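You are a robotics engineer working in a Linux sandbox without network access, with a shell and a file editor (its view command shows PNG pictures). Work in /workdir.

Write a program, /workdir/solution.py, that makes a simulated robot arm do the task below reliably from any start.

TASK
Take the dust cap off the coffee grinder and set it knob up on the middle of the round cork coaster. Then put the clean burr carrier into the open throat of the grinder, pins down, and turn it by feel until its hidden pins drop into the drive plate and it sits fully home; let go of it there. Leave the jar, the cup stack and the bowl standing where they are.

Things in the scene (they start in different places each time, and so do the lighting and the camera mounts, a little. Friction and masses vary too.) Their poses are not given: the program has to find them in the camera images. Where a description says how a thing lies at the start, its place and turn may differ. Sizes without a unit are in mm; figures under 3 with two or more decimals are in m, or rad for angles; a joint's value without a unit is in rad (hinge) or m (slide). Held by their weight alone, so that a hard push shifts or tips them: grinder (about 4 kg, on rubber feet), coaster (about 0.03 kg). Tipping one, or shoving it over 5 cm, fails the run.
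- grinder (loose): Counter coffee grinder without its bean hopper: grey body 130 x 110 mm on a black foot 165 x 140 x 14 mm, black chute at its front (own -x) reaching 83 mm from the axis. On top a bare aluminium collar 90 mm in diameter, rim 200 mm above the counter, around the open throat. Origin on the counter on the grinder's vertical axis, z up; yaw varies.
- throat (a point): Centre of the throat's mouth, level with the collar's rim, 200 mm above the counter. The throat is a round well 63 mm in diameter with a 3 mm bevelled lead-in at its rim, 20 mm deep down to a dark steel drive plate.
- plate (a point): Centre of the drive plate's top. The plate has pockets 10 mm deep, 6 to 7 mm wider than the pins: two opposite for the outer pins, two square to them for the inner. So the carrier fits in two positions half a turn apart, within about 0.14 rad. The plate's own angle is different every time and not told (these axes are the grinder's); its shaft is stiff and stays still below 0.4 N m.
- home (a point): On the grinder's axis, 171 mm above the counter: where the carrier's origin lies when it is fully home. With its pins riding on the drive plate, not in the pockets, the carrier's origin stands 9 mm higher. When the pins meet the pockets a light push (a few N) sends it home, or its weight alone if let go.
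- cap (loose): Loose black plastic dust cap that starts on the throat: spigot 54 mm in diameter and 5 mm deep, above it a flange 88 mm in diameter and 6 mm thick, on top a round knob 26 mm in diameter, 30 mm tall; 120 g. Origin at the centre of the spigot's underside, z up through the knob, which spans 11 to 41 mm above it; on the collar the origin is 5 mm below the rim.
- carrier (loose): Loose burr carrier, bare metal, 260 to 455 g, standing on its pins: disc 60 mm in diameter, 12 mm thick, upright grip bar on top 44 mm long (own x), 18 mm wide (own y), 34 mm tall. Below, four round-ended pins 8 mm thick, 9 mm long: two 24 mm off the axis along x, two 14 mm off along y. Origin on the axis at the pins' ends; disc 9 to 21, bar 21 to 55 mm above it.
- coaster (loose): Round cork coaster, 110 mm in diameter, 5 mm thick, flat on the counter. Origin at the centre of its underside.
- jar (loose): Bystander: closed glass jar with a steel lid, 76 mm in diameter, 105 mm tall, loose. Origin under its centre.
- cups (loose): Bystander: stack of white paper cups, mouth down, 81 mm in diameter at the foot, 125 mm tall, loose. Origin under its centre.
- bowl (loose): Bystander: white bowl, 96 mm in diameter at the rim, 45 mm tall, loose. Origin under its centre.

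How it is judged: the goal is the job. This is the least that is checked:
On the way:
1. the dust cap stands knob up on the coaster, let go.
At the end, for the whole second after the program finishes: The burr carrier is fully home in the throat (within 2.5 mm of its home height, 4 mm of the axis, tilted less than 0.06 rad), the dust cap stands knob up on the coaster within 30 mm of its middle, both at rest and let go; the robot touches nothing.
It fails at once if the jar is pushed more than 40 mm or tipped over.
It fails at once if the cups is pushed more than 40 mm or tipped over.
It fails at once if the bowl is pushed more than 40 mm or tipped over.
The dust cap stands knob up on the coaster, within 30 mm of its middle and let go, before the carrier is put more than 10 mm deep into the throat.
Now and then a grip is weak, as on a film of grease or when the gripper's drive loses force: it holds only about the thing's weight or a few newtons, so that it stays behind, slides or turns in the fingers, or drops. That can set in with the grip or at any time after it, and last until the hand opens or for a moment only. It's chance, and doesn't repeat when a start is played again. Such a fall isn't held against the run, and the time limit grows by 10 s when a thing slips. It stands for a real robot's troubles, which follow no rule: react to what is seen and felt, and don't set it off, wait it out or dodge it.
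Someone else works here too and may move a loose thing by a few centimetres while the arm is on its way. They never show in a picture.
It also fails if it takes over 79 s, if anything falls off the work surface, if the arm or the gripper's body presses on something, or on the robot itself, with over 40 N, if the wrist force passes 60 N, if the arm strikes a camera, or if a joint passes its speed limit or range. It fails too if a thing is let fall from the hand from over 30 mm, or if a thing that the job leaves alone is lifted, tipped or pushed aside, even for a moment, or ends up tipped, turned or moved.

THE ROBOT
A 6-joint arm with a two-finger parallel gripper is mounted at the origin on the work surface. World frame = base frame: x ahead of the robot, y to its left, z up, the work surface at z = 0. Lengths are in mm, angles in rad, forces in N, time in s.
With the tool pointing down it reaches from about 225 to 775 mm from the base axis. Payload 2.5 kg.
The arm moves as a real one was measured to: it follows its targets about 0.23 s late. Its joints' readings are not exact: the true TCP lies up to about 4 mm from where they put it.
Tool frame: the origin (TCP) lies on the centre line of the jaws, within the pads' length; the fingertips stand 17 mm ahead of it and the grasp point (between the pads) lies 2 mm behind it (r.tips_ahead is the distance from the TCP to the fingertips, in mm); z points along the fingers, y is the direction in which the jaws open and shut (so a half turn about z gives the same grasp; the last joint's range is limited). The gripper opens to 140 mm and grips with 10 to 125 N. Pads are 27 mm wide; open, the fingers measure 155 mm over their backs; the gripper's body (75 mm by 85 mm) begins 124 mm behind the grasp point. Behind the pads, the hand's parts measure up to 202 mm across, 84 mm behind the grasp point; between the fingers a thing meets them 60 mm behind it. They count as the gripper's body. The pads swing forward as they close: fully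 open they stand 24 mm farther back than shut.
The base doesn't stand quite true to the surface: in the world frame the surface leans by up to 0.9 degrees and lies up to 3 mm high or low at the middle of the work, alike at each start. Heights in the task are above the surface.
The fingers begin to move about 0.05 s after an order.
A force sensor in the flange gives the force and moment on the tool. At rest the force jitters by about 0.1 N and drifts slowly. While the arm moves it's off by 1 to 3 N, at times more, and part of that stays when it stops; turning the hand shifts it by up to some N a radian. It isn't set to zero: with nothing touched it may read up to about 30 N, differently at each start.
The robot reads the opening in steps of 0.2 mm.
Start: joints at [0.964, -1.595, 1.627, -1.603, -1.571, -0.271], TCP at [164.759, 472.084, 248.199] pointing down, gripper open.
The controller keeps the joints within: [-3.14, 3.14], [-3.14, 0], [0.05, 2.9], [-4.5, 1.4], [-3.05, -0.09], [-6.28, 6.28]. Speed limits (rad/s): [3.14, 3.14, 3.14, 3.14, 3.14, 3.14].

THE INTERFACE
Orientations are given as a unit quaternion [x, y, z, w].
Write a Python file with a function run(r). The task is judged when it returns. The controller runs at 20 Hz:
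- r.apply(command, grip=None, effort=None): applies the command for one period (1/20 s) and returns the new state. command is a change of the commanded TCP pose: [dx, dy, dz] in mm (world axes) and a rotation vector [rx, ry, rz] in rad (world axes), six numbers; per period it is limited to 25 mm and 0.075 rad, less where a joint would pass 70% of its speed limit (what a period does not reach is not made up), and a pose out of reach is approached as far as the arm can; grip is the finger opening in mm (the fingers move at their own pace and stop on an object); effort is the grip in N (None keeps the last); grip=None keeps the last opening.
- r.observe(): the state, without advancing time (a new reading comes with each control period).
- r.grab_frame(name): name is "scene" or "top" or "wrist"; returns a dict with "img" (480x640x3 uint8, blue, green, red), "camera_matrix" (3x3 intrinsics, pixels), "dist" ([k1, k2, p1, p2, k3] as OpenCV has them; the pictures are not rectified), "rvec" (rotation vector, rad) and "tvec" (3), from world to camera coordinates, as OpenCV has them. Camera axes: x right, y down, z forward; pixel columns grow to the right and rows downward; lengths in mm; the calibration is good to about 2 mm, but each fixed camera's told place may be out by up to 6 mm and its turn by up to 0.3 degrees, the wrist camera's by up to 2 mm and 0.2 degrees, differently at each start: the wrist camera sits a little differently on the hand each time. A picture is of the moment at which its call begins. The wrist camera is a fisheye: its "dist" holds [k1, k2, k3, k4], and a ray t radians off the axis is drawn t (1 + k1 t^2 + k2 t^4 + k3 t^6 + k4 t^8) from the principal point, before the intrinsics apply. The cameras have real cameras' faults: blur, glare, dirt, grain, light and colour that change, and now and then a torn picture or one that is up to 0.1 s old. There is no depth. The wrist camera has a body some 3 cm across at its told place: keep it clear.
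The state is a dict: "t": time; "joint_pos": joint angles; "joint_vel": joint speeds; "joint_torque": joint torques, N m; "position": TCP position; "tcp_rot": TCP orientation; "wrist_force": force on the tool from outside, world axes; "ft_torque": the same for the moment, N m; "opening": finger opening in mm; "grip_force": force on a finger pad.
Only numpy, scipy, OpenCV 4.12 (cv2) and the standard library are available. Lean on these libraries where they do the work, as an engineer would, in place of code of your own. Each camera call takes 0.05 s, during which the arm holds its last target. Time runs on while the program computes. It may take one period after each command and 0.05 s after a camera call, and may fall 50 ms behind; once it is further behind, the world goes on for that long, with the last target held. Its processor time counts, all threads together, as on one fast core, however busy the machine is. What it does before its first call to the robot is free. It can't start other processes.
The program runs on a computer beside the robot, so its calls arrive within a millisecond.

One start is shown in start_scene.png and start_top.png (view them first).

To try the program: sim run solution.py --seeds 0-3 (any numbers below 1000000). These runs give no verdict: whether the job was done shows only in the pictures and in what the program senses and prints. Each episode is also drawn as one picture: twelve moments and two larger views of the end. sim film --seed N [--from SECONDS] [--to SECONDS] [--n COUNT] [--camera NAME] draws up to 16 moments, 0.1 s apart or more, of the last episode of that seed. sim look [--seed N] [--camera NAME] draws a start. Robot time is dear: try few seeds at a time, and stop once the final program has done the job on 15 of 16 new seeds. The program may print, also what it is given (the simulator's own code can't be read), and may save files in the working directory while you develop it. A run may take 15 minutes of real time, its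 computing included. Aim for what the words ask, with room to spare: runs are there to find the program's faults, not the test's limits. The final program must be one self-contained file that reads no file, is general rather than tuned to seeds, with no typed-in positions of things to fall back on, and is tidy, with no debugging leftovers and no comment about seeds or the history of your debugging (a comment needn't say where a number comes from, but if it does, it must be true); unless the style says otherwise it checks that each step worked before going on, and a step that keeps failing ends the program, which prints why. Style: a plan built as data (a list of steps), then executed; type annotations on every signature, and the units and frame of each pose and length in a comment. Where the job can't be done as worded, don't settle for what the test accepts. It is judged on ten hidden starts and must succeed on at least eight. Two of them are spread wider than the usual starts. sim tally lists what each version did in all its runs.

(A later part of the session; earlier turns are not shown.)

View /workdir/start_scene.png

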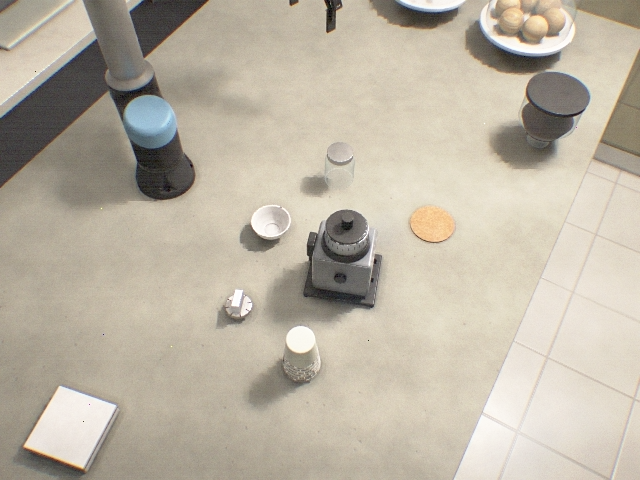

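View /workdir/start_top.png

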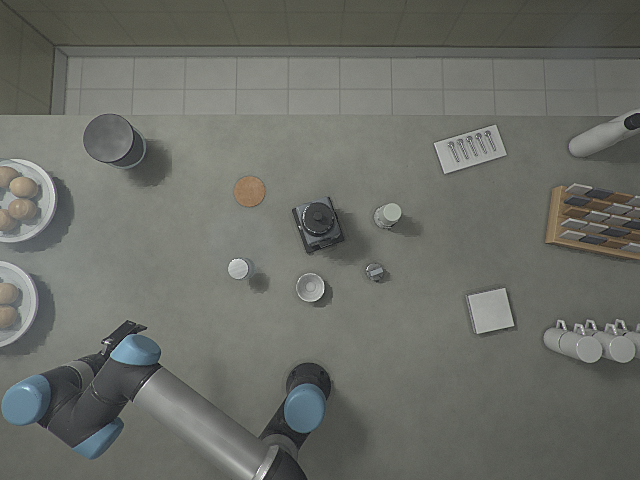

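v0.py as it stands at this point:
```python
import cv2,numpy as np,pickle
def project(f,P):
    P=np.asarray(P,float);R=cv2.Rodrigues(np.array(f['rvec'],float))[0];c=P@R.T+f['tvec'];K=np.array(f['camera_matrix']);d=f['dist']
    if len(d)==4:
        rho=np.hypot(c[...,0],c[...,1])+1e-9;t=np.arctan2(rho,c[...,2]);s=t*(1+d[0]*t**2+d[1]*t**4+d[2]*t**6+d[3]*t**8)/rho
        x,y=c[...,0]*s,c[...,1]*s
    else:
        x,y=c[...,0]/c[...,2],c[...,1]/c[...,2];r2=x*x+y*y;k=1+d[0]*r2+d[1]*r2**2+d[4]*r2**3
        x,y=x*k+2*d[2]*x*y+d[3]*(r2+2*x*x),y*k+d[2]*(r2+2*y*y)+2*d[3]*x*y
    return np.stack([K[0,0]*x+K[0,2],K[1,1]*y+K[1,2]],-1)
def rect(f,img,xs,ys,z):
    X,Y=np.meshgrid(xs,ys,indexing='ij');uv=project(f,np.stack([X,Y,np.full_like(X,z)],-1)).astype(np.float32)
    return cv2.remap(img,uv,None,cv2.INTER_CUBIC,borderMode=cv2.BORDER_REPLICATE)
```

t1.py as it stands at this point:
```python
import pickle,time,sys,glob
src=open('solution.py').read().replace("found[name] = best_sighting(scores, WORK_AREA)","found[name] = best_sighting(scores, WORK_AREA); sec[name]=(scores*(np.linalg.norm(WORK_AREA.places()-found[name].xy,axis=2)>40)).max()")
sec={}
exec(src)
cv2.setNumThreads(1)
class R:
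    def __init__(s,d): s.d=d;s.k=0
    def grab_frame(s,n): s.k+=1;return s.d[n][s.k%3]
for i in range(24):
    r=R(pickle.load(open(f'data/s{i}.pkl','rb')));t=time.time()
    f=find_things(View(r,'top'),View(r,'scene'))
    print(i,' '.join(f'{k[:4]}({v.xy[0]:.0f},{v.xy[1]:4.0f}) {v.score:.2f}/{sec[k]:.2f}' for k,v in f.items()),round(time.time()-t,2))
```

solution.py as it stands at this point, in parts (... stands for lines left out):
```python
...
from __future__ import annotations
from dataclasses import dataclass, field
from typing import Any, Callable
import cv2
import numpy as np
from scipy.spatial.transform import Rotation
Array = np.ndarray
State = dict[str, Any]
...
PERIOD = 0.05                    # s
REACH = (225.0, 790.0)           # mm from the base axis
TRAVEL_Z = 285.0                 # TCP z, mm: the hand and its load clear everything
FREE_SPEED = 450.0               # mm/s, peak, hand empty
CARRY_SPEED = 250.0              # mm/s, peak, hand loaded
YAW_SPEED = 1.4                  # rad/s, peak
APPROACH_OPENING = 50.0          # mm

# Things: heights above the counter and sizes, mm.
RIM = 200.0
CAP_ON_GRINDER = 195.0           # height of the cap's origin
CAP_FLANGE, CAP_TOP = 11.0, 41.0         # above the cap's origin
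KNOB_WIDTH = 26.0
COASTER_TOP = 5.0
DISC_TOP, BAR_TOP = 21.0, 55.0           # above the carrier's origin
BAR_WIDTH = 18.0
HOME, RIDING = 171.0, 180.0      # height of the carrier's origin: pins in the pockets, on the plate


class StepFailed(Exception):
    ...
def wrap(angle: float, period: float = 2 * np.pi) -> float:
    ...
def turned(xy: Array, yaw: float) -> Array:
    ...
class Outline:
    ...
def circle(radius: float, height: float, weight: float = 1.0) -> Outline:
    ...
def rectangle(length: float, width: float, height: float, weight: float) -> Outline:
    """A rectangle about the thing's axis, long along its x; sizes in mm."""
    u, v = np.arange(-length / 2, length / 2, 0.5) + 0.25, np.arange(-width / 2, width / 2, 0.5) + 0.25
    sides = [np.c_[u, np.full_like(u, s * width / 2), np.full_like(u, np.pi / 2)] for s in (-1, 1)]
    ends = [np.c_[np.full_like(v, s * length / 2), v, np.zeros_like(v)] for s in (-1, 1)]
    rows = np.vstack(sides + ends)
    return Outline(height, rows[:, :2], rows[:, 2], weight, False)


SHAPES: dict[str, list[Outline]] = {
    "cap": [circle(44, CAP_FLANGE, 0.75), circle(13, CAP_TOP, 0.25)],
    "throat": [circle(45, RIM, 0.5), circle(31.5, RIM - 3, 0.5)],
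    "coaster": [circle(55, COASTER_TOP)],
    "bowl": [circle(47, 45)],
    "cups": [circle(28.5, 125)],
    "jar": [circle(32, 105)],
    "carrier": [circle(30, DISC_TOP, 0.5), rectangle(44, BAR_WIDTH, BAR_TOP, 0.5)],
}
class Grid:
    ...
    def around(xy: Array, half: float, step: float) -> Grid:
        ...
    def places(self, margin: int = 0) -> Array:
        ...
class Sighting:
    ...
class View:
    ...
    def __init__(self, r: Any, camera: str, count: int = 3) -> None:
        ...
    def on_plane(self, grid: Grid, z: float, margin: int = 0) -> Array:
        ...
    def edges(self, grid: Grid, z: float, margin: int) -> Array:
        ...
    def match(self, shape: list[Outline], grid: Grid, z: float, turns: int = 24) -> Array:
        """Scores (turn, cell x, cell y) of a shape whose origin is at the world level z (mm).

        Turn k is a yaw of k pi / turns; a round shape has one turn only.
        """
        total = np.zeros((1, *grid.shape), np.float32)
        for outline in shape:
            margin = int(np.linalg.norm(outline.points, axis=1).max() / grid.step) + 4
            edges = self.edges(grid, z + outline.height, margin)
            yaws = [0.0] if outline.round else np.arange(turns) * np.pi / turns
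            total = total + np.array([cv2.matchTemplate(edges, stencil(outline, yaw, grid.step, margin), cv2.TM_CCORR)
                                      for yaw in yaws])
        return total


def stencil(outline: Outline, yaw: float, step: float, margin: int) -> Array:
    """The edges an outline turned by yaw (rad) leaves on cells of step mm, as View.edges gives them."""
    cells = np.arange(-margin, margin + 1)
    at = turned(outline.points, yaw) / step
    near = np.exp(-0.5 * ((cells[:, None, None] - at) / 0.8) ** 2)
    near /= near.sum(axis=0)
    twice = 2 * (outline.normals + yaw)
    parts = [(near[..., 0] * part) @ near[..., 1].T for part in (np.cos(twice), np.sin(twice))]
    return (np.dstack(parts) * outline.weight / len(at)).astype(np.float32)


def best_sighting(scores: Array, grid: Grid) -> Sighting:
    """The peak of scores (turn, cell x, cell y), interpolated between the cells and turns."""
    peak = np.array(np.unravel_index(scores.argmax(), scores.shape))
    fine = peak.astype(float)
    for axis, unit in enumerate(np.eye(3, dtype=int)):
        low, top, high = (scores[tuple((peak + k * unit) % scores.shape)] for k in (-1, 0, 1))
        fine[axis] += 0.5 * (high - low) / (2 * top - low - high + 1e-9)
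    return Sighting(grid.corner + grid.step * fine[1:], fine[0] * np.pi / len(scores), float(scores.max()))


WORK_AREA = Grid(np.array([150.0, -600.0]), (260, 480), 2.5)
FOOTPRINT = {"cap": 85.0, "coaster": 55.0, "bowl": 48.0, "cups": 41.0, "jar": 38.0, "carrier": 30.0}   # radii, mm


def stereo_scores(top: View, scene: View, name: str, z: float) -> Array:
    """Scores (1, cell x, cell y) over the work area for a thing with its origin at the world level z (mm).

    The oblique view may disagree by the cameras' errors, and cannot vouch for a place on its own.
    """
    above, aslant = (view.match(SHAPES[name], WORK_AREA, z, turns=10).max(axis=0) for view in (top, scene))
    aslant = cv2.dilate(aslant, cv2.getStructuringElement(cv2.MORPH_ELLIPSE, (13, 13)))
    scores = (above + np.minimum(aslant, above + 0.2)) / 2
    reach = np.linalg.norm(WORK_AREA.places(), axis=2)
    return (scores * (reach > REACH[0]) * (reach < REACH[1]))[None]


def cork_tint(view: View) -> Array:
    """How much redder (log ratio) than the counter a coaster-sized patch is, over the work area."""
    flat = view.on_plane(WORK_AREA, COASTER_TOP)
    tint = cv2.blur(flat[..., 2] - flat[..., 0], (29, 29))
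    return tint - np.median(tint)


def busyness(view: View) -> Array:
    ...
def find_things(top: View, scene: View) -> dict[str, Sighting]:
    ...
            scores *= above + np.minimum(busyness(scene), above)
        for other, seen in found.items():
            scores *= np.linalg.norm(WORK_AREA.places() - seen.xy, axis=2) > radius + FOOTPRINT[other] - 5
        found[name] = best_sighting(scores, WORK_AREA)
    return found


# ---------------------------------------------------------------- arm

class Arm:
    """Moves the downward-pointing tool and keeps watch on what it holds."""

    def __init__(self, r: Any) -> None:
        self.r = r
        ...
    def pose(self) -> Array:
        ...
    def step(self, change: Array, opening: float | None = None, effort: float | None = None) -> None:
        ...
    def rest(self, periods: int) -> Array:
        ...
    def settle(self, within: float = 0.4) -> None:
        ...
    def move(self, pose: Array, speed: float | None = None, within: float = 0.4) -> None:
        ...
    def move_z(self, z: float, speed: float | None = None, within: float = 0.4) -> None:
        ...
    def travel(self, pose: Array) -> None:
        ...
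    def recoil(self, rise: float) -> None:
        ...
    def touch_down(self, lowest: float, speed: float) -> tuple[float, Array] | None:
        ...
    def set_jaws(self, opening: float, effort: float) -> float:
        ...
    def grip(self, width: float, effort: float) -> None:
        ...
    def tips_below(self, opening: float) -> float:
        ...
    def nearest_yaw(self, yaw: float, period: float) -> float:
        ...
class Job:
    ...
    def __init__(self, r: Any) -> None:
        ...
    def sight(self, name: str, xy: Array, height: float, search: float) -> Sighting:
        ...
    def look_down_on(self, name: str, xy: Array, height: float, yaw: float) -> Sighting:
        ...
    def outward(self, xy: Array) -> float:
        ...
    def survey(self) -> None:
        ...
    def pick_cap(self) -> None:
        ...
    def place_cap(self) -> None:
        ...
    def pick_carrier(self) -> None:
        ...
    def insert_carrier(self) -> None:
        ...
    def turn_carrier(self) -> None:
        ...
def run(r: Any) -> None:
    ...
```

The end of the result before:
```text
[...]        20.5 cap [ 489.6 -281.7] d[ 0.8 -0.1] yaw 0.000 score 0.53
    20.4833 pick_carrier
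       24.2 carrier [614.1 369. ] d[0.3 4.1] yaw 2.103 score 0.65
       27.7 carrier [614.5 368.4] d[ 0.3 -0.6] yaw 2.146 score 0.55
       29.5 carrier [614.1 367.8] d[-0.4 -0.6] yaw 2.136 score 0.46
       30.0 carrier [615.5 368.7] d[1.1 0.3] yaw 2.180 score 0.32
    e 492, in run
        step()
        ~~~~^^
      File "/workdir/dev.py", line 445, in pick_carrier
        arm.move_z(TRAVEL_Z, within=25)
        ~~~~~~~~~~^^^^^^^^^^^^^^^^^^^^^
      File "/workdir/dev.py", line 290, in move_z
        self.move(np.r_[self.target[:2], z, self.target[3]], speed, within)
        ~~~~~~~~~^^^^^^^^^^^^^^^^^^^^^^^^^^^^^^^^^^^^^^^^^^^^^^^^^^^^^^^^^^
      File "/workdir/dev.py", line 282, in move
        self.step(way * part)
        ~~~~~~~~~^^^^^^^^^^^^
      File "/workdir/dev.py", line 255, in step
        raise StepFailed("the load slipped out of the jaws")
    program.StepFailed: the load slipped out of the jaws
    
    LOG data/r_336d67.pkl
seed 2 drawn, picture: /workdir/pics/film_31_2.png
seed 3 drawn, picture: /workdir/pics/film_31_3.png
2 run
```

```bash
cd /workdir; cat > show.py <<'E'
import sys,pickle
from v0 import *
def groups(seed,cam='wrist'):
    L,F=pickle.load(open(f'data/run{seed}.pkl','rb'));G=[]
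    for n,s,f in F:
        if n!=cam: continue
        if G and len(G[-1])<3 and s['t']-G[-1][-1][0]['t']<.08: G[-1].append((s,f))
        else: G.append([(s,f)])
    return G
if __name__=='__main__':
    T=[]
    for seed in sys.argv[1:]:
      for g in groups(seed):
        if len(g)<3: continue
        im=np.median([f['img'] for s,f in g],0).astype('u1')[170:300,260:390]
        im=cv2.resize(im,None,fx=3,fy=3,interpolation=cv2.INTER_CUBIC);cv2.putText(im,f"{seed} t={g[0][0]['t']:.1f} z={g[0][0]['position'][2]:.0f}",(4,16),0,.55,(0,0,255),2);T.append(im)
    while len(T)%5:T.append(T[0]*0)
    cv2.imwrite('m.png',np.vstack([np.hstack(T[i:i+5]) for i in range(0,len(T),5)]))
E
cat > tr.py <<'E'
import sys,pickle,numpy as np
np.set_printoptions(precision=2,suppress=True,linewidth=170)
L,F=pickle.load(open(f'data/run{sys.argv[1]}.pkl','rb'))
for c,g,e,s in L[::int(sys.argv[4]) if len(sys.argv)>4 else 1]:
    if float(sys.argv[2])<=s['t']<=float(sys.argv[3]): print(f"{s['t']:.2f}",s['position'],f"q6 {s['joint_pos'][5]:.2f}",s['wrist_force'],s['ft_torque'],f"{s['opening']:.1f} {s['grip_force']:.1f}",g)
E
python3 show.py 2 3; python3 tr.py 3 29.4 32; python3 tr.py 2 37.5 46 2
```

View /workdir/m.png

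View /workdir/pics/film_31_2.png

```text
29.41 [614.48 368.38  41.93] q6 -1.79 [2.63 0.21 0.87] [ 0.01 -0.02 -0.01] 49.9 0.0 None
29.46 [614.46 368.37  41.73] q6 -1.79 [2.34 0.58 0.73] [ 0.02 -0.04 -0.01] 49.9 0.0 None
29.71 [614.48 368.37  41.5 ] q6 -1.79 [2.85 0.35 0.74] [ 0.02 -0.03 -0.02] 49.9 0.0 0.0
29.76 [614.48 368.38  41.47] q6 -1.79 [2.7  0.51 0.68] [ 0.02 -0.04 -0.03] 40.0 0.0 0.0
29.81 [614.47 368.38  41.46] q6 -1.79 [2.68 0.22 0.6 ] [ 0.02 -0.04 -0.03] 27.7 0.0 0.0
29.86 [614.4  368.36  41.47] q6 -1.79 [10.08  5.1   0.96] [ 1.11 -1.58 -0.03] 16.8 32.8 0.0
29.91 [614.57 368.44  41.63] q6 -1.79 [3.47 0.7  1.66] [ 0.11 -0.2  -0.02] 16.8 33.2 0.0
29.96 [614.58 368.46  41.64] q6 -1.79 [3.08 0.57 1.59] [ 0.09 -0.18 -0.03] 16.8 33.2 0.0
30.21 [614.59 368.44  41.59] q6 -1.79 [3.17 0.46 1.45] [ 0.08 -0.17 -0.01] 16.8 33.2 None
30.26 [614.57 368.45  41.64] q6 -1.79 [3.23 0.58 0.8 ] [ 0.11 -0.23 -0.03] 16.8 33.1 None
30.31 [614.47 368.39  41.78] q6 -1.79 [ 2.87  0.23 -1.95] [ 0.06 -0.12 -0.03] 16.8 32.7 None
30.36 [614.28 368.34  42.35] q6 -1.79 [ 3.08  0.09 -2.04] [ 0.06 -0.13 -0.03] 16.9 28.0 None
30.41 [614.25 368.3   43.81] q6 -1.79 [ 2.69  0.02 -2.54] [ 0.07 -0.12 -0.03] 16.9 26.9 None
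30.46 [614.22 368.33  46.27] q6 -1.79 [ 2.95 -0.24 -2.63] [ 0.07 -0.13 -0.02] 16.9 25.3 None
30.51 [614.26 368.34  49.83] q6 -1.79 [ 2.32  0.54 -2.91] [ 0.05 -0.11 -0.02] 16.9 23.2 None
30.56 [614.31 368.32  54.43] q6 -1.79 [ 2.95 -0.09 -2.23] [ 0.04 -0.06 -0.02] 16.9 20.8 None
30.61 [614.36 368.35  60.11] q6 -1.79 [ 2.41 -0.42 -1.77] [ 0.   -0.01 -0.03] 16.9 18.4 None
30.66 [614.42 368.36  66.77] q6 -1.79 [ 2.81 -0.57 -1.36] [ 0.01 -0.03 -0.02] 16.4 20.3 None
30.71 [614.57 368.42  74.45] q6 -1.79 [3.15 0.14 0.42] [ 0.   -0.02 -0.02] 5.1 0.0 None
37.58 [635.39  -0.3  223.63] q6 -0.21 [ -2.56  -3.6  -12.  ] [ 0.24  0.12 -0.03] 16.6 33.1 None
37.68 [635.27  -0.24 224.61] q6 -0.21 [ -1.97  -3.86 -14.84] [ 0.23 -0.02 -0.03] 16.2 41.7 25
37.78 [635.44  -0.28 225.09] q6 -0.21 [ -1.77  -3.84 -11.22] [ 0.21 -0.03 -0.02] 25.0 0.0 25
37.88 [635.41  -0.3  224.93] q6 -0.21 [ -1.67  -3.93 -11.26] [ 0.22 -0.04 -0.03] 25.0 0.0 25
37.98 [635.41  -0.28 224.71] q6 -0.21 [ -1.99  -3.81 -10.68] [ 0.22 -0.04 -0.03] 25.0 0.0 None
38.08 [635.43  -0.3  223.53] q6 -0.21 [ -1.91  -4.18 -10.94] [ 0.22 -0.04 -0.02] 25.0 0.0 None
38.18 [635.38  -0.27 221.67] q6 -0.21 [ -2.04  -4.05 -11.74] [ 0.22 -0.05 -0.03] 25.0 0.0 None
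38.28 [635.38  -0.28 220.57] q6 -0.21 [ -2.51  -4.48 -11.46] [ 0.22 -0.04 -0.03] 25.0 0.0 None
38.38 [635.36  -0.29 220.06] q6 -0.21 [ -2.33  -3.84 -10.97] [ 0.22 -0.04 -0.02] 25.0 0.0 None
38.48 [635.37  -0.28 219.83] q6 -0.21 [ -2.22  -3.9  -11.51] [ 0.22 -0.04 -0.03] 25.0 0.0 None
38.58 [635.37  -0.28 219.71] q6 -0.21 [ -2.27  -4.02 -10.81] [ 0.21 -0.05 -0.02] 25.0 0.0 None
38.68 [635.38  -0.3  219.7 ] q6 -0.21 [ -2.5   -3.89 -11.27] [ 0.21 -0.04 -0.03] 25.0 0.0 None
38.78 [635.39  -0.27 219.7 ] q6 -0.20 [ -1.98  -3.68 -11.42] [ 0.21 -0.03 -0.01] 25.0 0.0 None
38.88 [635.38  -0.29 219.67] q6 -0.15 [ -2.73  -3.92 -11.21] [ 0.21 -0.05 -0.02] 25.0 0.0 None
38.98 [635.39  -0.28 219.69] q6 -0.09 [ -2.13  -4.   -11.31] [ 0.21 -0.06 -0.02] 25.0 0.0 None
39.08 [635.39  -0.3  219.68] q6 -0.02 [ -2.57  -3.79 -11.64] [ 0.21 -0.08 -0.01] 25.0 0.0 None
39.18 [635.36  -0.32 219.66] q6 0.06 [ -2.99  -3.28 -11.  ] [ 0.23 -0.01  0.01] 25.0 0.6 None
39.28 [635.38  -0.28 219.67] q6 0.13 [ -3.17  -4.08 -12.02] [ 0.23 -0.06  0.01] 25.0 0.5 None
39.38 [635.38  -0.28 219.65] q6 0.21 [ -2.73  -3.95 -10.52] [ 0.2  -0.08  0.01] 25.0 0.4 None
39.48 [635.38  -0.29 219.67] q6 0.29 [ -3.18  -3.7  -11.05] [ 0.2  -0.09  0.  ] 25.0 0.4 None
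39.58 [635.37  -0.27 219.69] q6 0.37 [ -3.56  -4.   -11.21] [ 0.17 -0.1   0.01] 25.0 0.4 None
39.68 [635.37  -0.27 219.69] q6 0.45 [ -3.24  -3.65 -11.39] [ 0.15 -0.12  0.02] 25.0 0.4 None
39.78 [635.38  -0.25 219.65] q6 0.53 [ -2.7   -2.86 -11.03] [ 0.23 -0.2   0.03] 25.0 0.5 None
39.88 [635.4   -0.26 219.67] q6 0.61 [ -2.66  -2.64 -11.75] [ 0.3  -0.31  0.03] 25.0 0.6 None
39.98 [635.41  -0.19 219.67] q6 0.69 [ -2.78  -3.11 -11.42] [ 0.28 -0.32  0.04] 25.0 0.6 None
40.08 [635.4   -0.23 219.67] q6 0.77 [ -3.51  -2.82 -10.96] [ 0.22 -0.28  0.04] 25.0 0.5 None
40.18 [635.43  -0.17 219.67] q6 0.85 [ -3.13  -3.05 -11.99] [ 0.39 -0.47  0.05] 25.0 0.8 None
40.28 [635.52  -0.12 219.68] q6 0.93 [ -1.96  -1.21 -11.99] [ 0.55 -0.68  0.06] 25.0 1.0 None
40.38 [635.54  -0.07 219.68] q6 1.01 [ -2.26  -1.24 -12.02] [ 0.45 -0.58  0.05] 25.0 0.8 None
40.48 [635.46  -0.15 219.69] q6 1.09 [ -4.39  -1.81 -11.23] [ 0.35 -0.43  0.06] 25.0 0.5 None
40.58 [635.42  -0.16 219.66] q6 1.17 [ -3.32  -2.16 -12.22] [ 0.24 -0.32  0.05] 25.0 0.4 None
40.68 [635.38  -0.27 219.67] q6 1.25 [ -3.34  -1.76 -11.24] [ 0.03 -0.22  0.03] 25.0 0.0 None
40.78 [635.38  -0.27 219.68] q6 1.33 [ -2.76  -1.48 -11.19] [ 0.   -0.21  0.03] 25.0 0.0 None
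40.88 [635.38  -0.27 219.64] q6 1.41 [ -3.24  -1.64 -11.46] [-0.01 -0.21  0.03] 25.0 0.0 None
40.98 [635.43  -0.22 219.69] q6 1.49 [ -3.09  -1.19 -11.13] [ 0.08 -0.35  0.05] 25.0 0.2 None
41.08 [635.43  -0.24 219.68] q6 1.57 [ -2.97  -1.5  -11.55] [-0.01 -0.26  0.07] 25.0 0.5 None
41.18 [635.66  -0.33 219.77] q6 1.65 [ -0.13  -1.89 -10.65] [-0.33 -1.45  0.17] 25.0 3.4 None
41.28 [636.05  -0.5  220.13] q6 1.73 [  1.9   -2.95 -11.35] [-0.58 -2.07  0.45] 25.1 9.6 None
41.38 [635.89  -0.51 220.51] q6 1.74 [  0.41  -2.64 -15.12] [-0.58 -1.64  0.36] 25.1 7.7 None
41.48 [635.63  -0.37 221.08] q6 1.70 [ -1.85  -1.49 -15.12] [-0.1 -0.6  0.1] 25.0 2.0 None
41.58 [635.74  -0.26 220.71] q6 1.67 [ -1.51  -1.09 -13.05] [ 0.03 -0.73  0.07] 25.0 0.8 None
41.68 [635.74  -0.35 220.23] q6 1.62 [ -2.49  -1.77 -12.31] [-0.13 -0.58  0.06] 25.0 0.6 None
41.78 [635.66  -0.31 220.  ] q6 1.53 [ -3.78  -1.68 -12.  ] [-0.02 -0.2   0.04] 25.0 0.0 None
41.88 [635.67  -0.33 219.89] q6 1.45 [ -4.23  -2.2  -11.96] [-0.01 -0.21  0.06] 25.0 0.0 None
41.98 [635.68  -0.32 219.81] q6 1.40 [ -4.19  -1.63 -11.6 ] [-0.   -0.21  0.04] 25.0 0.0 None
42.08 [635.67  -0.34 219.8 ] q6 1.37 [ -3.69  -2.01 -11.17] [-0.01 -0.2   0.04] 25.0 0.0 None
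42.18 [635.67  -0.32 219.81] q6 1.36 [ -3.61  -1.75 -11.18] [ 0.01 -0.2   0.04] 25.0 0.0 None
42.28 [635.67  -0.32 219.77] q6 1.36 [ -4.14  -1.68 -10.64] [ 0.01 -0.2   0.04] 25.0 0.0 None
42.38 [635.7   -0.34 219.77] q6 1.36 [ -3.35  -2.03 -10.73] [ 0.01 -0.21  0.04] 25.0 0.0 None
42.48 [635.66  -0.34 219.55] q6 1.35 [ -3.72  -2.   -10.64] [ 0.01 -0.21  0.05] 25.0 0.0 None
42.58 [635.68  -0.35 219.17] q6 1.35 [ -3.26  -2.19 -10.53] [ 0.01 -0.2   0.04] 25.0 0.0 None
42.68 [635.67  -0.35 218.64] q6 1.35 [ -3.62  -2.17 -10.94] [ 0.01 -0.2   0.03] 25.0 0.0 None
42.78 [635.67  -0.31 218.08] q6 1.35 [ -3.72  -2.11 -11.16] [ 0.   -0.2   0.04] 25.0 0.0 None
42.88 [635.68  -0.37 217.49] q6 1.35 [ -3.8   -2.24 -11.01] [ 0.01 -0.2   0.04] 25.0 0.0 None
42.98 [635.67  -0.29 216.91] q6 1.35 [ -4.06  -2.27 -11.21] [ 0.01 -0.2   0.03] 25.0 0.0 None
43.08 [635.67  -0.34 216.31] q6 1.35 [ -3.94  -2.07 -10.68] [ 0.01 -0.21  0.03] 25.0 0.0 None
43.18 [635.67  -0.32 215.75] q6 1.35 [ -3.86  -2.28 -11.11] [ 0.01 -0.21  0.04] 25.0 0.0 None
43.28 [635.67  -0.33 215.13] q6 1.35 [ -4.08  -2.33 -11.19] [ 0.02 -0.21  0.04] 25.0 0.0 None
43.38 [635.67  -0.32 214.53] q6 1.35 [ -3.73  -2.19 -11.42] [ 0.02 -0.2   0.04] 25.0 0.0 None
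43.48 [635.66  -0.34 213.9 ] q6 1.35 [ -3.66  -1.57 -11.25] [ 0.   -0.2   0.02] 25.0 0.0 None
43.58 [635.68  -0.33 213.31] q6 1.35 [ -3.28  -1.82 -11.12] [ 0.01 -0.2   0.03] 25.0 0.0 None
43.68 [635.67  -0.33 212.71] q6 1.35 [ -3.74  -1.81 -11.09] [ 0.01 -0.21  0.04] 25.0 0.0 None
43.78 [635.67  -0.33 212.09] q6 1.35 [ -3.23  -1.81 -10.9 ] [ 0.01 -0.2   0.03] 25.0 0.0 None
43.88 [635.68  -0.31 211.48] q6 1.35 [ -3.5   -1.88 -10.93] [ 0.01 -0.2   0.03] 25.0 0.0 None
43.98 [635.7   -0.32 210.96] q6 1.35 [ -3.57  -1.93 -11.11] [ 0.01 -0.2   0.03] 25.0 0.0 None
44.08 [635.66  -0.3  210.29] q6 1.35 [ -3.09  -1.9  -11.48] [ 0.01 -0.21  0.03] 25.0 0.0 None
44.18 [635.67  -0.33 209.71] q6 1.35 [ -3.58  -2.26 -11.38] [ 0.01 -0.21  0.04] 25.0 0.0 None
44.28 [635.68  -0.35 209.09] q6 1.35 [ -3.54  -1.8  -11.2 ] [ 0.01 -0.21  0.04] 25.0 0.0 None
44.38 [635.68  -0.32 208.53] q6 1.35 [ -3.53  -1.9  -11.43] [ 0.01 -0.21  0.03] 25.0 0.0 None
44.48 [635.67  -0.32 207.89] q6 1.35 [ -3.95  -1.72 -11.02] [ 0.01 -0.2   0.04] 25.0 0.0 None
44.58 [635.68  -0.31 207.33] q6 1.35 [ -4.14  -1.91 -11.2 ] [ 0.01 -0.2   0.04] 25.0 0.0 None
44.68 [635.66  -0.32 206.7 ] q6 1.35 [ -3.49  -1.86 -11.13] [ 0.01 -0.21  0.03] 25.0 0.0 None
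44.78 [635.68  -0.35 206.12] q6 1.35 [ -3.62  -1.96 -11.09] [ 0.01 -0.21  0.04] 25.0 0.0 None
44.88 [635.67  -0.31 205.52] q6 1.35 [ -4.13  -1.98 -10.1 ] [ 0.02 -0.16  0.03] 25.0 0.4 None
44.98 [635.76  -0.34 205.31] q6 1.35 [-5.88 -1.67 -4.  ] [0.18 0.64 0.04] 25.0 3.7 None
45.08 [635.64  -0.29 205.94] q6 1.35 [ -3.71  -2.04 -11.44] [ 0.01 -0.21  0.04] 25.0 0.0 None
45.18 [635.78  -0.33 206.87] q6 1.35 [ -3.77  -1.95 -11.33] [ 0.   -0.21  0.03] 34.9 0.0 40
45.28 [635.88  -0.31 206.76] q6 1.35 [ -2.37  -1.64 -11.5 ] [ 0.06 -0.67  0.03] 40.0 0.5 40
45.38 [635.89  -0.29 206.64] q6 1.35 [ -2.77  -1.58 -10.92] [ 0.06 -0.62  0.01] 40.0 0.5 None
45.48 [635.83  -0.31 207.12] q6 1.35 [ -2.52  -1.57 -13.11] [-0.01 -0.7   0.02] 40.0 0.6 None
45.58 [635.63  -0.33 211.53] q6 1.35 [ -3.93  -2.29 -13.01] [ 0.01 -0.21  0.04] 40.0 0.0 None
45.68 [635.77  -0.34 222.37] q6 1.35 [ -3.73  -2.61 -12.51] [ 0.01 -0.22  0.03] 40.0 0.0 None
45.78 [636.1   -0.41 238.85] q6 1.35 [ -4.86  -2.1  -12.34] [ 0.01 -0.23  0.02] 40.0 0.0 None
45.88 [636.42  -0.49 258.21] q6 1.35 [ -4.42  -2.62 -11.84] [-0.   -0.23  0.03] 40.0 0.0 None
45.98 [636.59  -0.52 276.99] q6 1.35 [ -3.61  -2.22 -10.64] [ 0.01 -0.22  0.03] 40.0 0.0 None
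```

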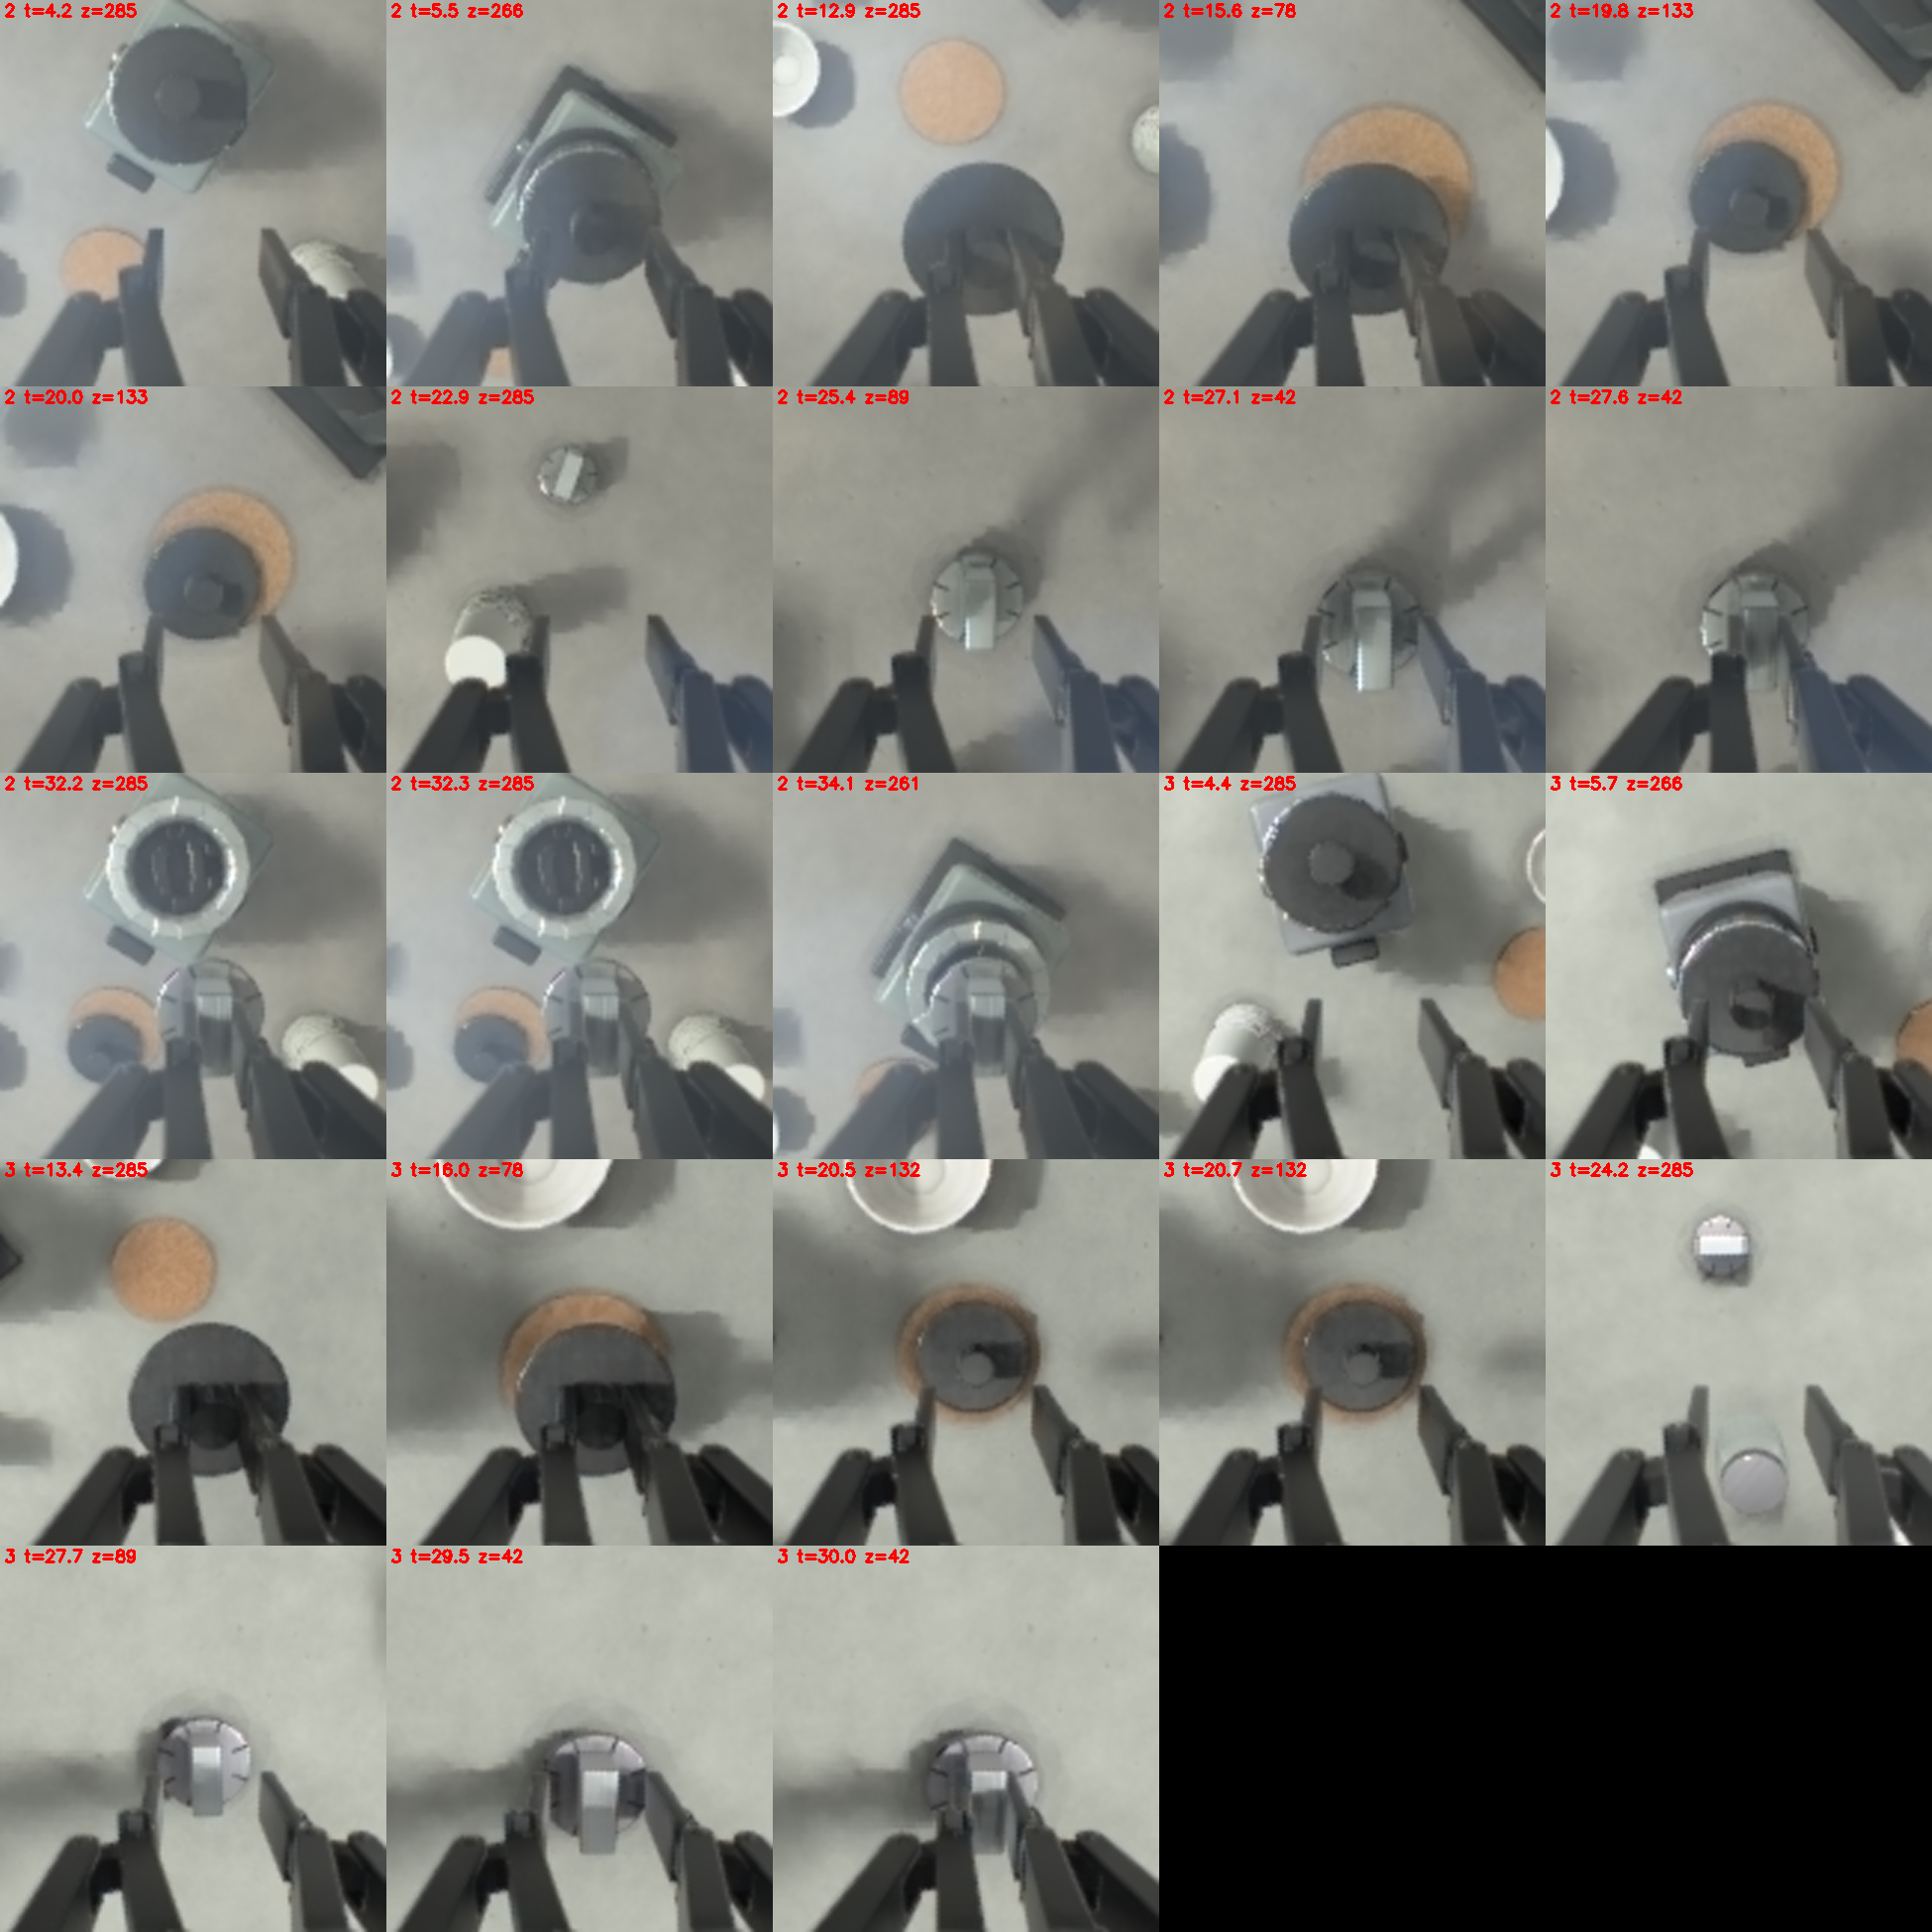

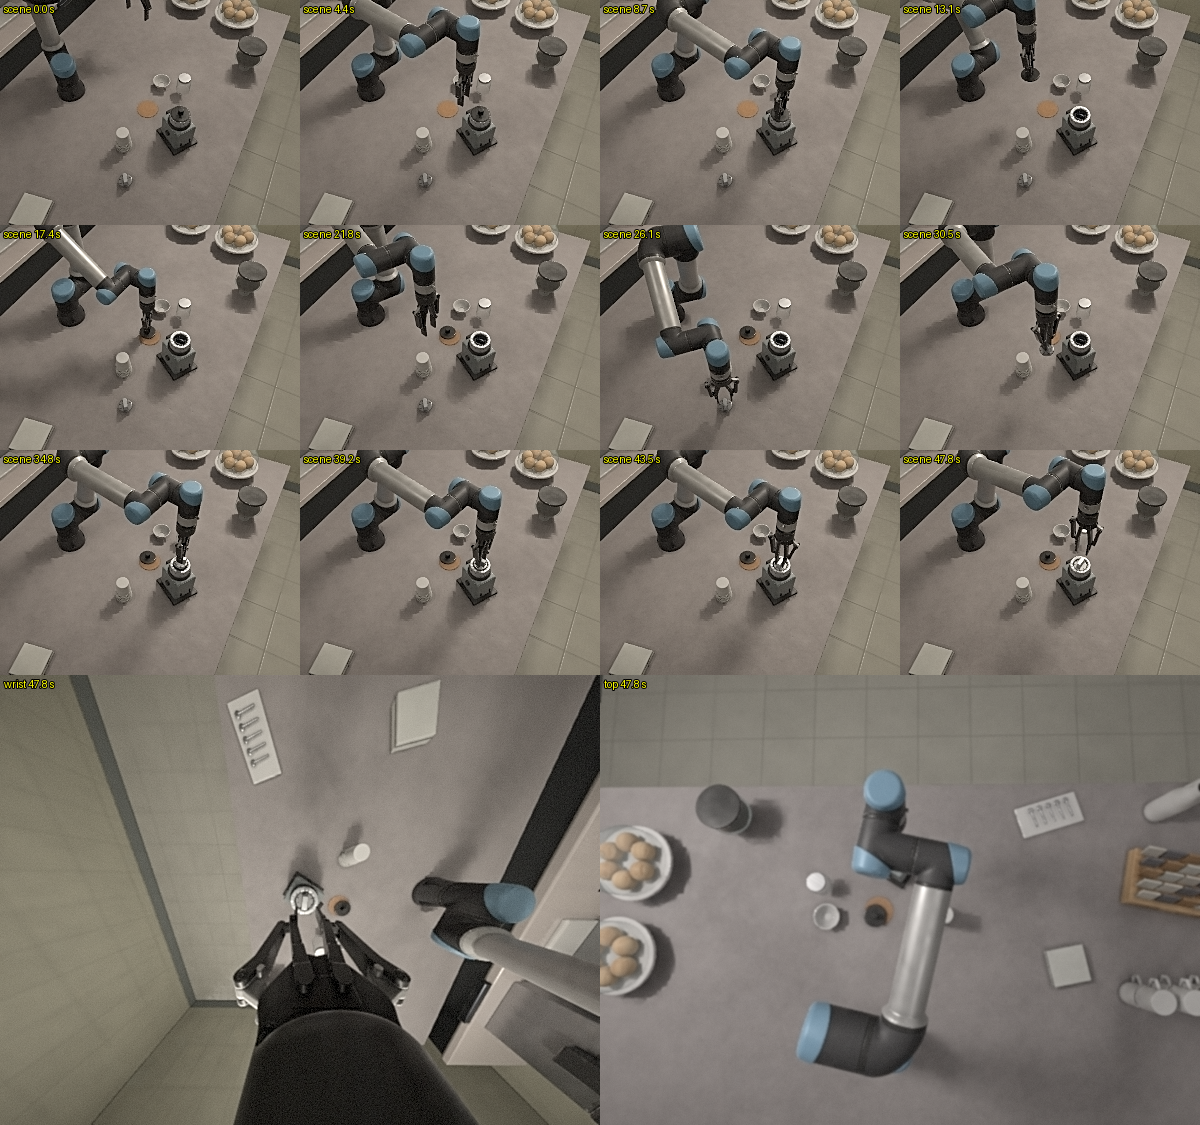

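```bash
cd /workdir; python3 - <<'E'
s=open('solution.py').read()
a=s.index('def cork_tint');b=s.index('# ---------------------------------------------------------------- arm')
s=s[:a]+'''def find_roughly(top: View, scene: View, name: str, z: float, taken: list[tuple[Array, float]]) -> Sighting:
    """The likeliest place of a thing, origin at the world level z (mm), from the two fixed cameras.

    taken lists circles (world xy, radius; mm) where it cannot stand. The oblique view may disagree by
    the cameras' errors, may be blocked, and cannot vouch for a place on its own.
    """
    above, aslant = (view.scores(name, WORK_AREA, z, turns=10).max(axis=0) for view in (top, scene))
    aslant = cv2.dilate(aslant, cv2.getStructuringElement(cv2.MORPH_ELLIPSE, (13, 13)))
    scores = (above + np.minimum(aslant, above + 0.2)) / 2
    if name == "carrier":                    # small and glinting: a dense knot of edges is its best sign
        above, aslant = (cv2.blur(np.linalg.norm(view.edges(WORK_AREA, z + 30, 0), axis=2), (19, 19))
                         for view in (top, scene))
        scores *= above + np.minimum(aslant, above)
    places = WORK_AREA.places()
    reach = np.linalg.norm(places, axis=2)
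    scores *= (reach > REACH[0]) & (reach < REACH[1])
    for xy, radius in taken:
        scores *= np.linalg.norm(places - xy, axis=2) > radius + FOOTPRINT[name] - 5
    return best_sighting(scores[None], WORK_AREA)


'''+s[b:]
a=s.index('def stereo_scores');b=s.index('def find_roughly')
s=s[:a]+s[b:]
s=s.replace('''    "coaster": [circle(55, COASTER_TOP)],\n''','')
s=s.replace('''        return total

''','''        return total

    def cork_rim(self, grid: Grid, z: float) -> Array:
        """Scores (1, cell x, cell y): how much of a coaster's rim is seen as cork inside, counter outside.

        Its colour tells the rim from the edge of a cap that is held over it or stands on it.
        """
        margin = int(65 / grid.step)
        flat = self.on_plane(grid, z + COASTER_TOP, margin)
        tint = cv2.GaussianBlur(flat[..., 2] - flat[..., 0], (0, 0), 1.0)
        tint -= np.median(tint)
        cork = np.clip(tint / max(0.7 * tint.max(), 0.15), 0, 1)
        past_rim = np.linalg.norm(Grid.around(np.zeros(2), 65, grid.step).places(), axis=2) - COASTER_RADIUS
        band = -past_rim * np.exp(-0.5 * (past_rim / 3) ** 2)
        band = band.clip(min=0) / band.clip(min=0).sum() - band.clip(max=0) / band.clip(max=0).sum()
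        return cv2.matchTemplate(cork, band.astype(np.float32), cv2.TM_CCORR)[None]

    def scores(self, name: str, grid: Grid, z: float, turns: int = 24) -> Array:
        """Scores (turn, cell x, cell y) of the named thing with its origin at the world level z (mm)."""
        return self.cork_rim(grid, z) if name == "coaster" else self.match(SHAPES[name], grid, z, turns)

''',1)
s=s.replace("COASTER_TOP = 5.0","COASTER_TOP, COASTER_RADIUS = 5.0, 55.0")
open('solution.py','w').write(s)
E
cat > t2.py <<'E'
from solution import *
import pickle
from show import groups
class R:
    def __init__(s,fs): s.d=fs;s.k=0
    def grab_frame(s,n): s.k+=1;return s.d[s.k%3]
if __name__=='__main__':
  for i in range(24):
    d=pickle.load(open(f'data/s{i}.pkl','rb'));t,s=View(R(d['top']),''),View(R(d['scene']),'')
    a=find_roughly(t,s,'coaster',0,[]);b=find_roughly(t,s,'coaster',0,[(a.xy,10)]);print(i,a.xy.round(),round(a.score,2),round(b.score,2))
  for seed,xy in((2,[426,88]),(3,[489,-281])):
    for g in groups(seed):
      if 12<g[0][0]['t']<21:
        G=Grid.around(xy,70,1);print(seed,g[0][0]['t'],best_sighting(View(R([f for s,f in g]),'').scores('coaster',G,-3),G))
E
python3 t2.py; python3 - <<'E'
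import pickle,numpy as np
for k in (2,3):
  L,F=pickle.load(open(f'/workdir/data/run{k}.pkl','rb'))
  print([(round(s['t'],1),round(s['opening'],1),round(s['grip_force'],1)) for c,g,e,s in L[::6] if s['grip_force']>1])
E
```

```text
0 [ 515. -213.] 0.82 0.05
1 [404. 264.] 0.62 0.11
2 [ 502. -308.] 0.8 0.11
3 [434.  84.] 0.75 0.04
4 [ 546. -386.] 0.79 0.05
5 [307. 353.] 0.71 0.04
6 [ 531. -170.] 0.78 0.04
7 [534. 223.] 0.66 0.07
8 [ 584. -248.] 0.81 0.05
9 [484.  94.] 0.66 0.1
10 [ 553. -410.] 0.82 0.06
11 [ 394. -124.] 0.68 0.11
12 [ 432. -308.] 0.79 0.1
13 [ 524. -385.] 0.79 0.05
14 [ 384. -197.] 0.77 0.04
15 [529. 151.] 0.67 0.07
16 [298. 342.] 0.72 0.08
17 [ 554. -291.] 0.8 0.04
18 [ 507. -276.] 0.81 0.05
19 [ 447. -318.] 0.81 0.07
20 [ 596. -278.] 0.81 0.03
21 [ 467. -256.] 0.82 0.06
22 [ 617. -302.] 0.82 0.03
23 [ 491. -236.] 0.79 0.05
2 12.9167 Sighting(xy=array([428.04981578,  83.35731041]), yaw=np.float64(0.0), score=0.45153409242630005)
2 15.5667 Sighting(xy=array([445.27034527,  74.92552891]), yaw=np.float64(0.0), score=0.31290286779403687)
2 19.8167 Sighting(xy=array([445.25429025,  74.16329403]), yaw=np.float64(0.0), score=0.30356818437576294)
2 19.9667 Sighting(xy=array([445.20054336,  74.20364913]), yaw=np.float64(0.0), score=0.3031512498855591)
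3 13.3833 Sighting(xy=array([ 490.15298022, -278.42113864]), yaw=np.float64(0.0), score=0.4601972699165344)
3 15.9833 Sighting(xy=array([ 491.48794356, -279.26297078]), yaw=np.float64(0.0), score=0.317828893661499)
3 20.5333 Sighting(xy=array([ 491.14127983, -278.10119431]), yaw=np.float64(0.0), score=0.5550055503845215)
3 20.6833 Sighting(xy=array([ 491.17038307, -278.19392623]), yaw=np.float64(0.0), score=0.5561634302139282)
[(9.5, 24.8, 20.9), (9.8, 24.8, 20.8), (10.1, 24.8, 20.8), (10.4, 24.8, 20.8), (10.7, 24.8, 20.8), (11.0, 24.8, 20.8), (11.3, 24.8, 20.8), (11.6, 24.8, 20.8), (11.9, 24.8, 20.8), (12.2, 24.8, 20.8), (12.5, 24.8, 20.8), (12.8, 24.8, 20.8), (13.3, 24.8, 20.8), (13.6, 24.8, 20.8), (13.9, 24.8, 20.8), (14.2, 24.8, 20.8), (14.5, 24.8, 20.8), (14.8, 24.8, 20.8), (15.1, 24.8, 20.8), (15.4, 24.8, 20.8), (15.8, 24.8, 20.8), (16.1, 24.8, 20.8), (16.4, 24.8, 20.8), (16.7, 24.8, 20.8), (17.0, 24.8, 20.8), (17.3, 24.8, 20.8), (17.6, 24.8, 20.8), (17.9, 24.8, 20.8), (18.2, 24.8, 21.1), (27.6, 16.6, 33.2), (28.1, 16.6, 32.7), (28.4, 16.6, 32.7), (28.7, 16.6, 32.7), (29.0, 16.6, 32.7), (29.3, 16.6, 32.7), (29.6, 16.6, 32.7), (29.9, 16.6, 32.6), (30.2, 16.6, 32.6), (30.5, 16.6, 32.6), (30.8, 16.6, 32.6), (31.1, 16.6, 32.6), (31.4, 16.6, 32.6), (31.7, 16.6, 32.6), (32.0, 16.6, 32.6), (32.6, 16.6, 32.7), (32.9, 16.6, 32.7), (33.2, 16.6, 32.7), (33.5, 16.6, 32.7), (33.8, 16.6, 32.7), (34.3, 16.6, 32.7), (34.6, 16.6, 32.7), (34.9, 16.6, 32.7), (35.2, 16.6, 32.7), (35.5, 16.6, 32.7), (35.8, 16.6, 32.7), (36.1, 16.6, 32.7), (36.4, 16.6, 32.7), (36.7, 16.6, 32.7), (37.0, 16.6, 32.7), (37.3, 16.6, 32.7), (37.6, 16.6, 33.1), (40.3, 25.0, 1.0), (41.2, 25.0, 3.4), (41.5, 25.0, 2.0)]
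[(9.8, 24.8, 20.9), (10.1, 24.8, 20.7), (10.4, 24.8, 20.8), (10.7, 24.8, 20.8), (11.0, 24.8, 20.8), (11.3, 24.8, 20.7), (11.6, 24.8, 20.7), (11.9, 24.8, 20.8), (12.2, 24.8, 20.8), (12.5, 24.8, 20.7), (12.8, 24.8, 20.7), (13.1, 24.8, 20.7), (13.5, 24.8, 20.7), (13.8, 24.8, 20.8), (14.1, 24.8, 20.8), (14.4, 24.8, 20.8), (14.7, 24.8, 20.8), (15.0, 24.8, 20.8), (15.3, 24.8, 20.7), (15.6, 24.8, 20.7), (15.9, 24.8, 20.7), (16.4, 24.8, 20.8), (16.7, 24.8, 20.7), (17.0, 24.8, 20.7), (17.3, 24.8, 20.7), (17.6, 24.8, 20.7), (17.9, 24.8, 20.7), (18.2, 24.8, 20.7), (18.5, 24.8, 20.7), (18.8, 24.8, 20.7), (30.0, 16.8, 33.2), (30.5, 16.9, 25.3)]
```

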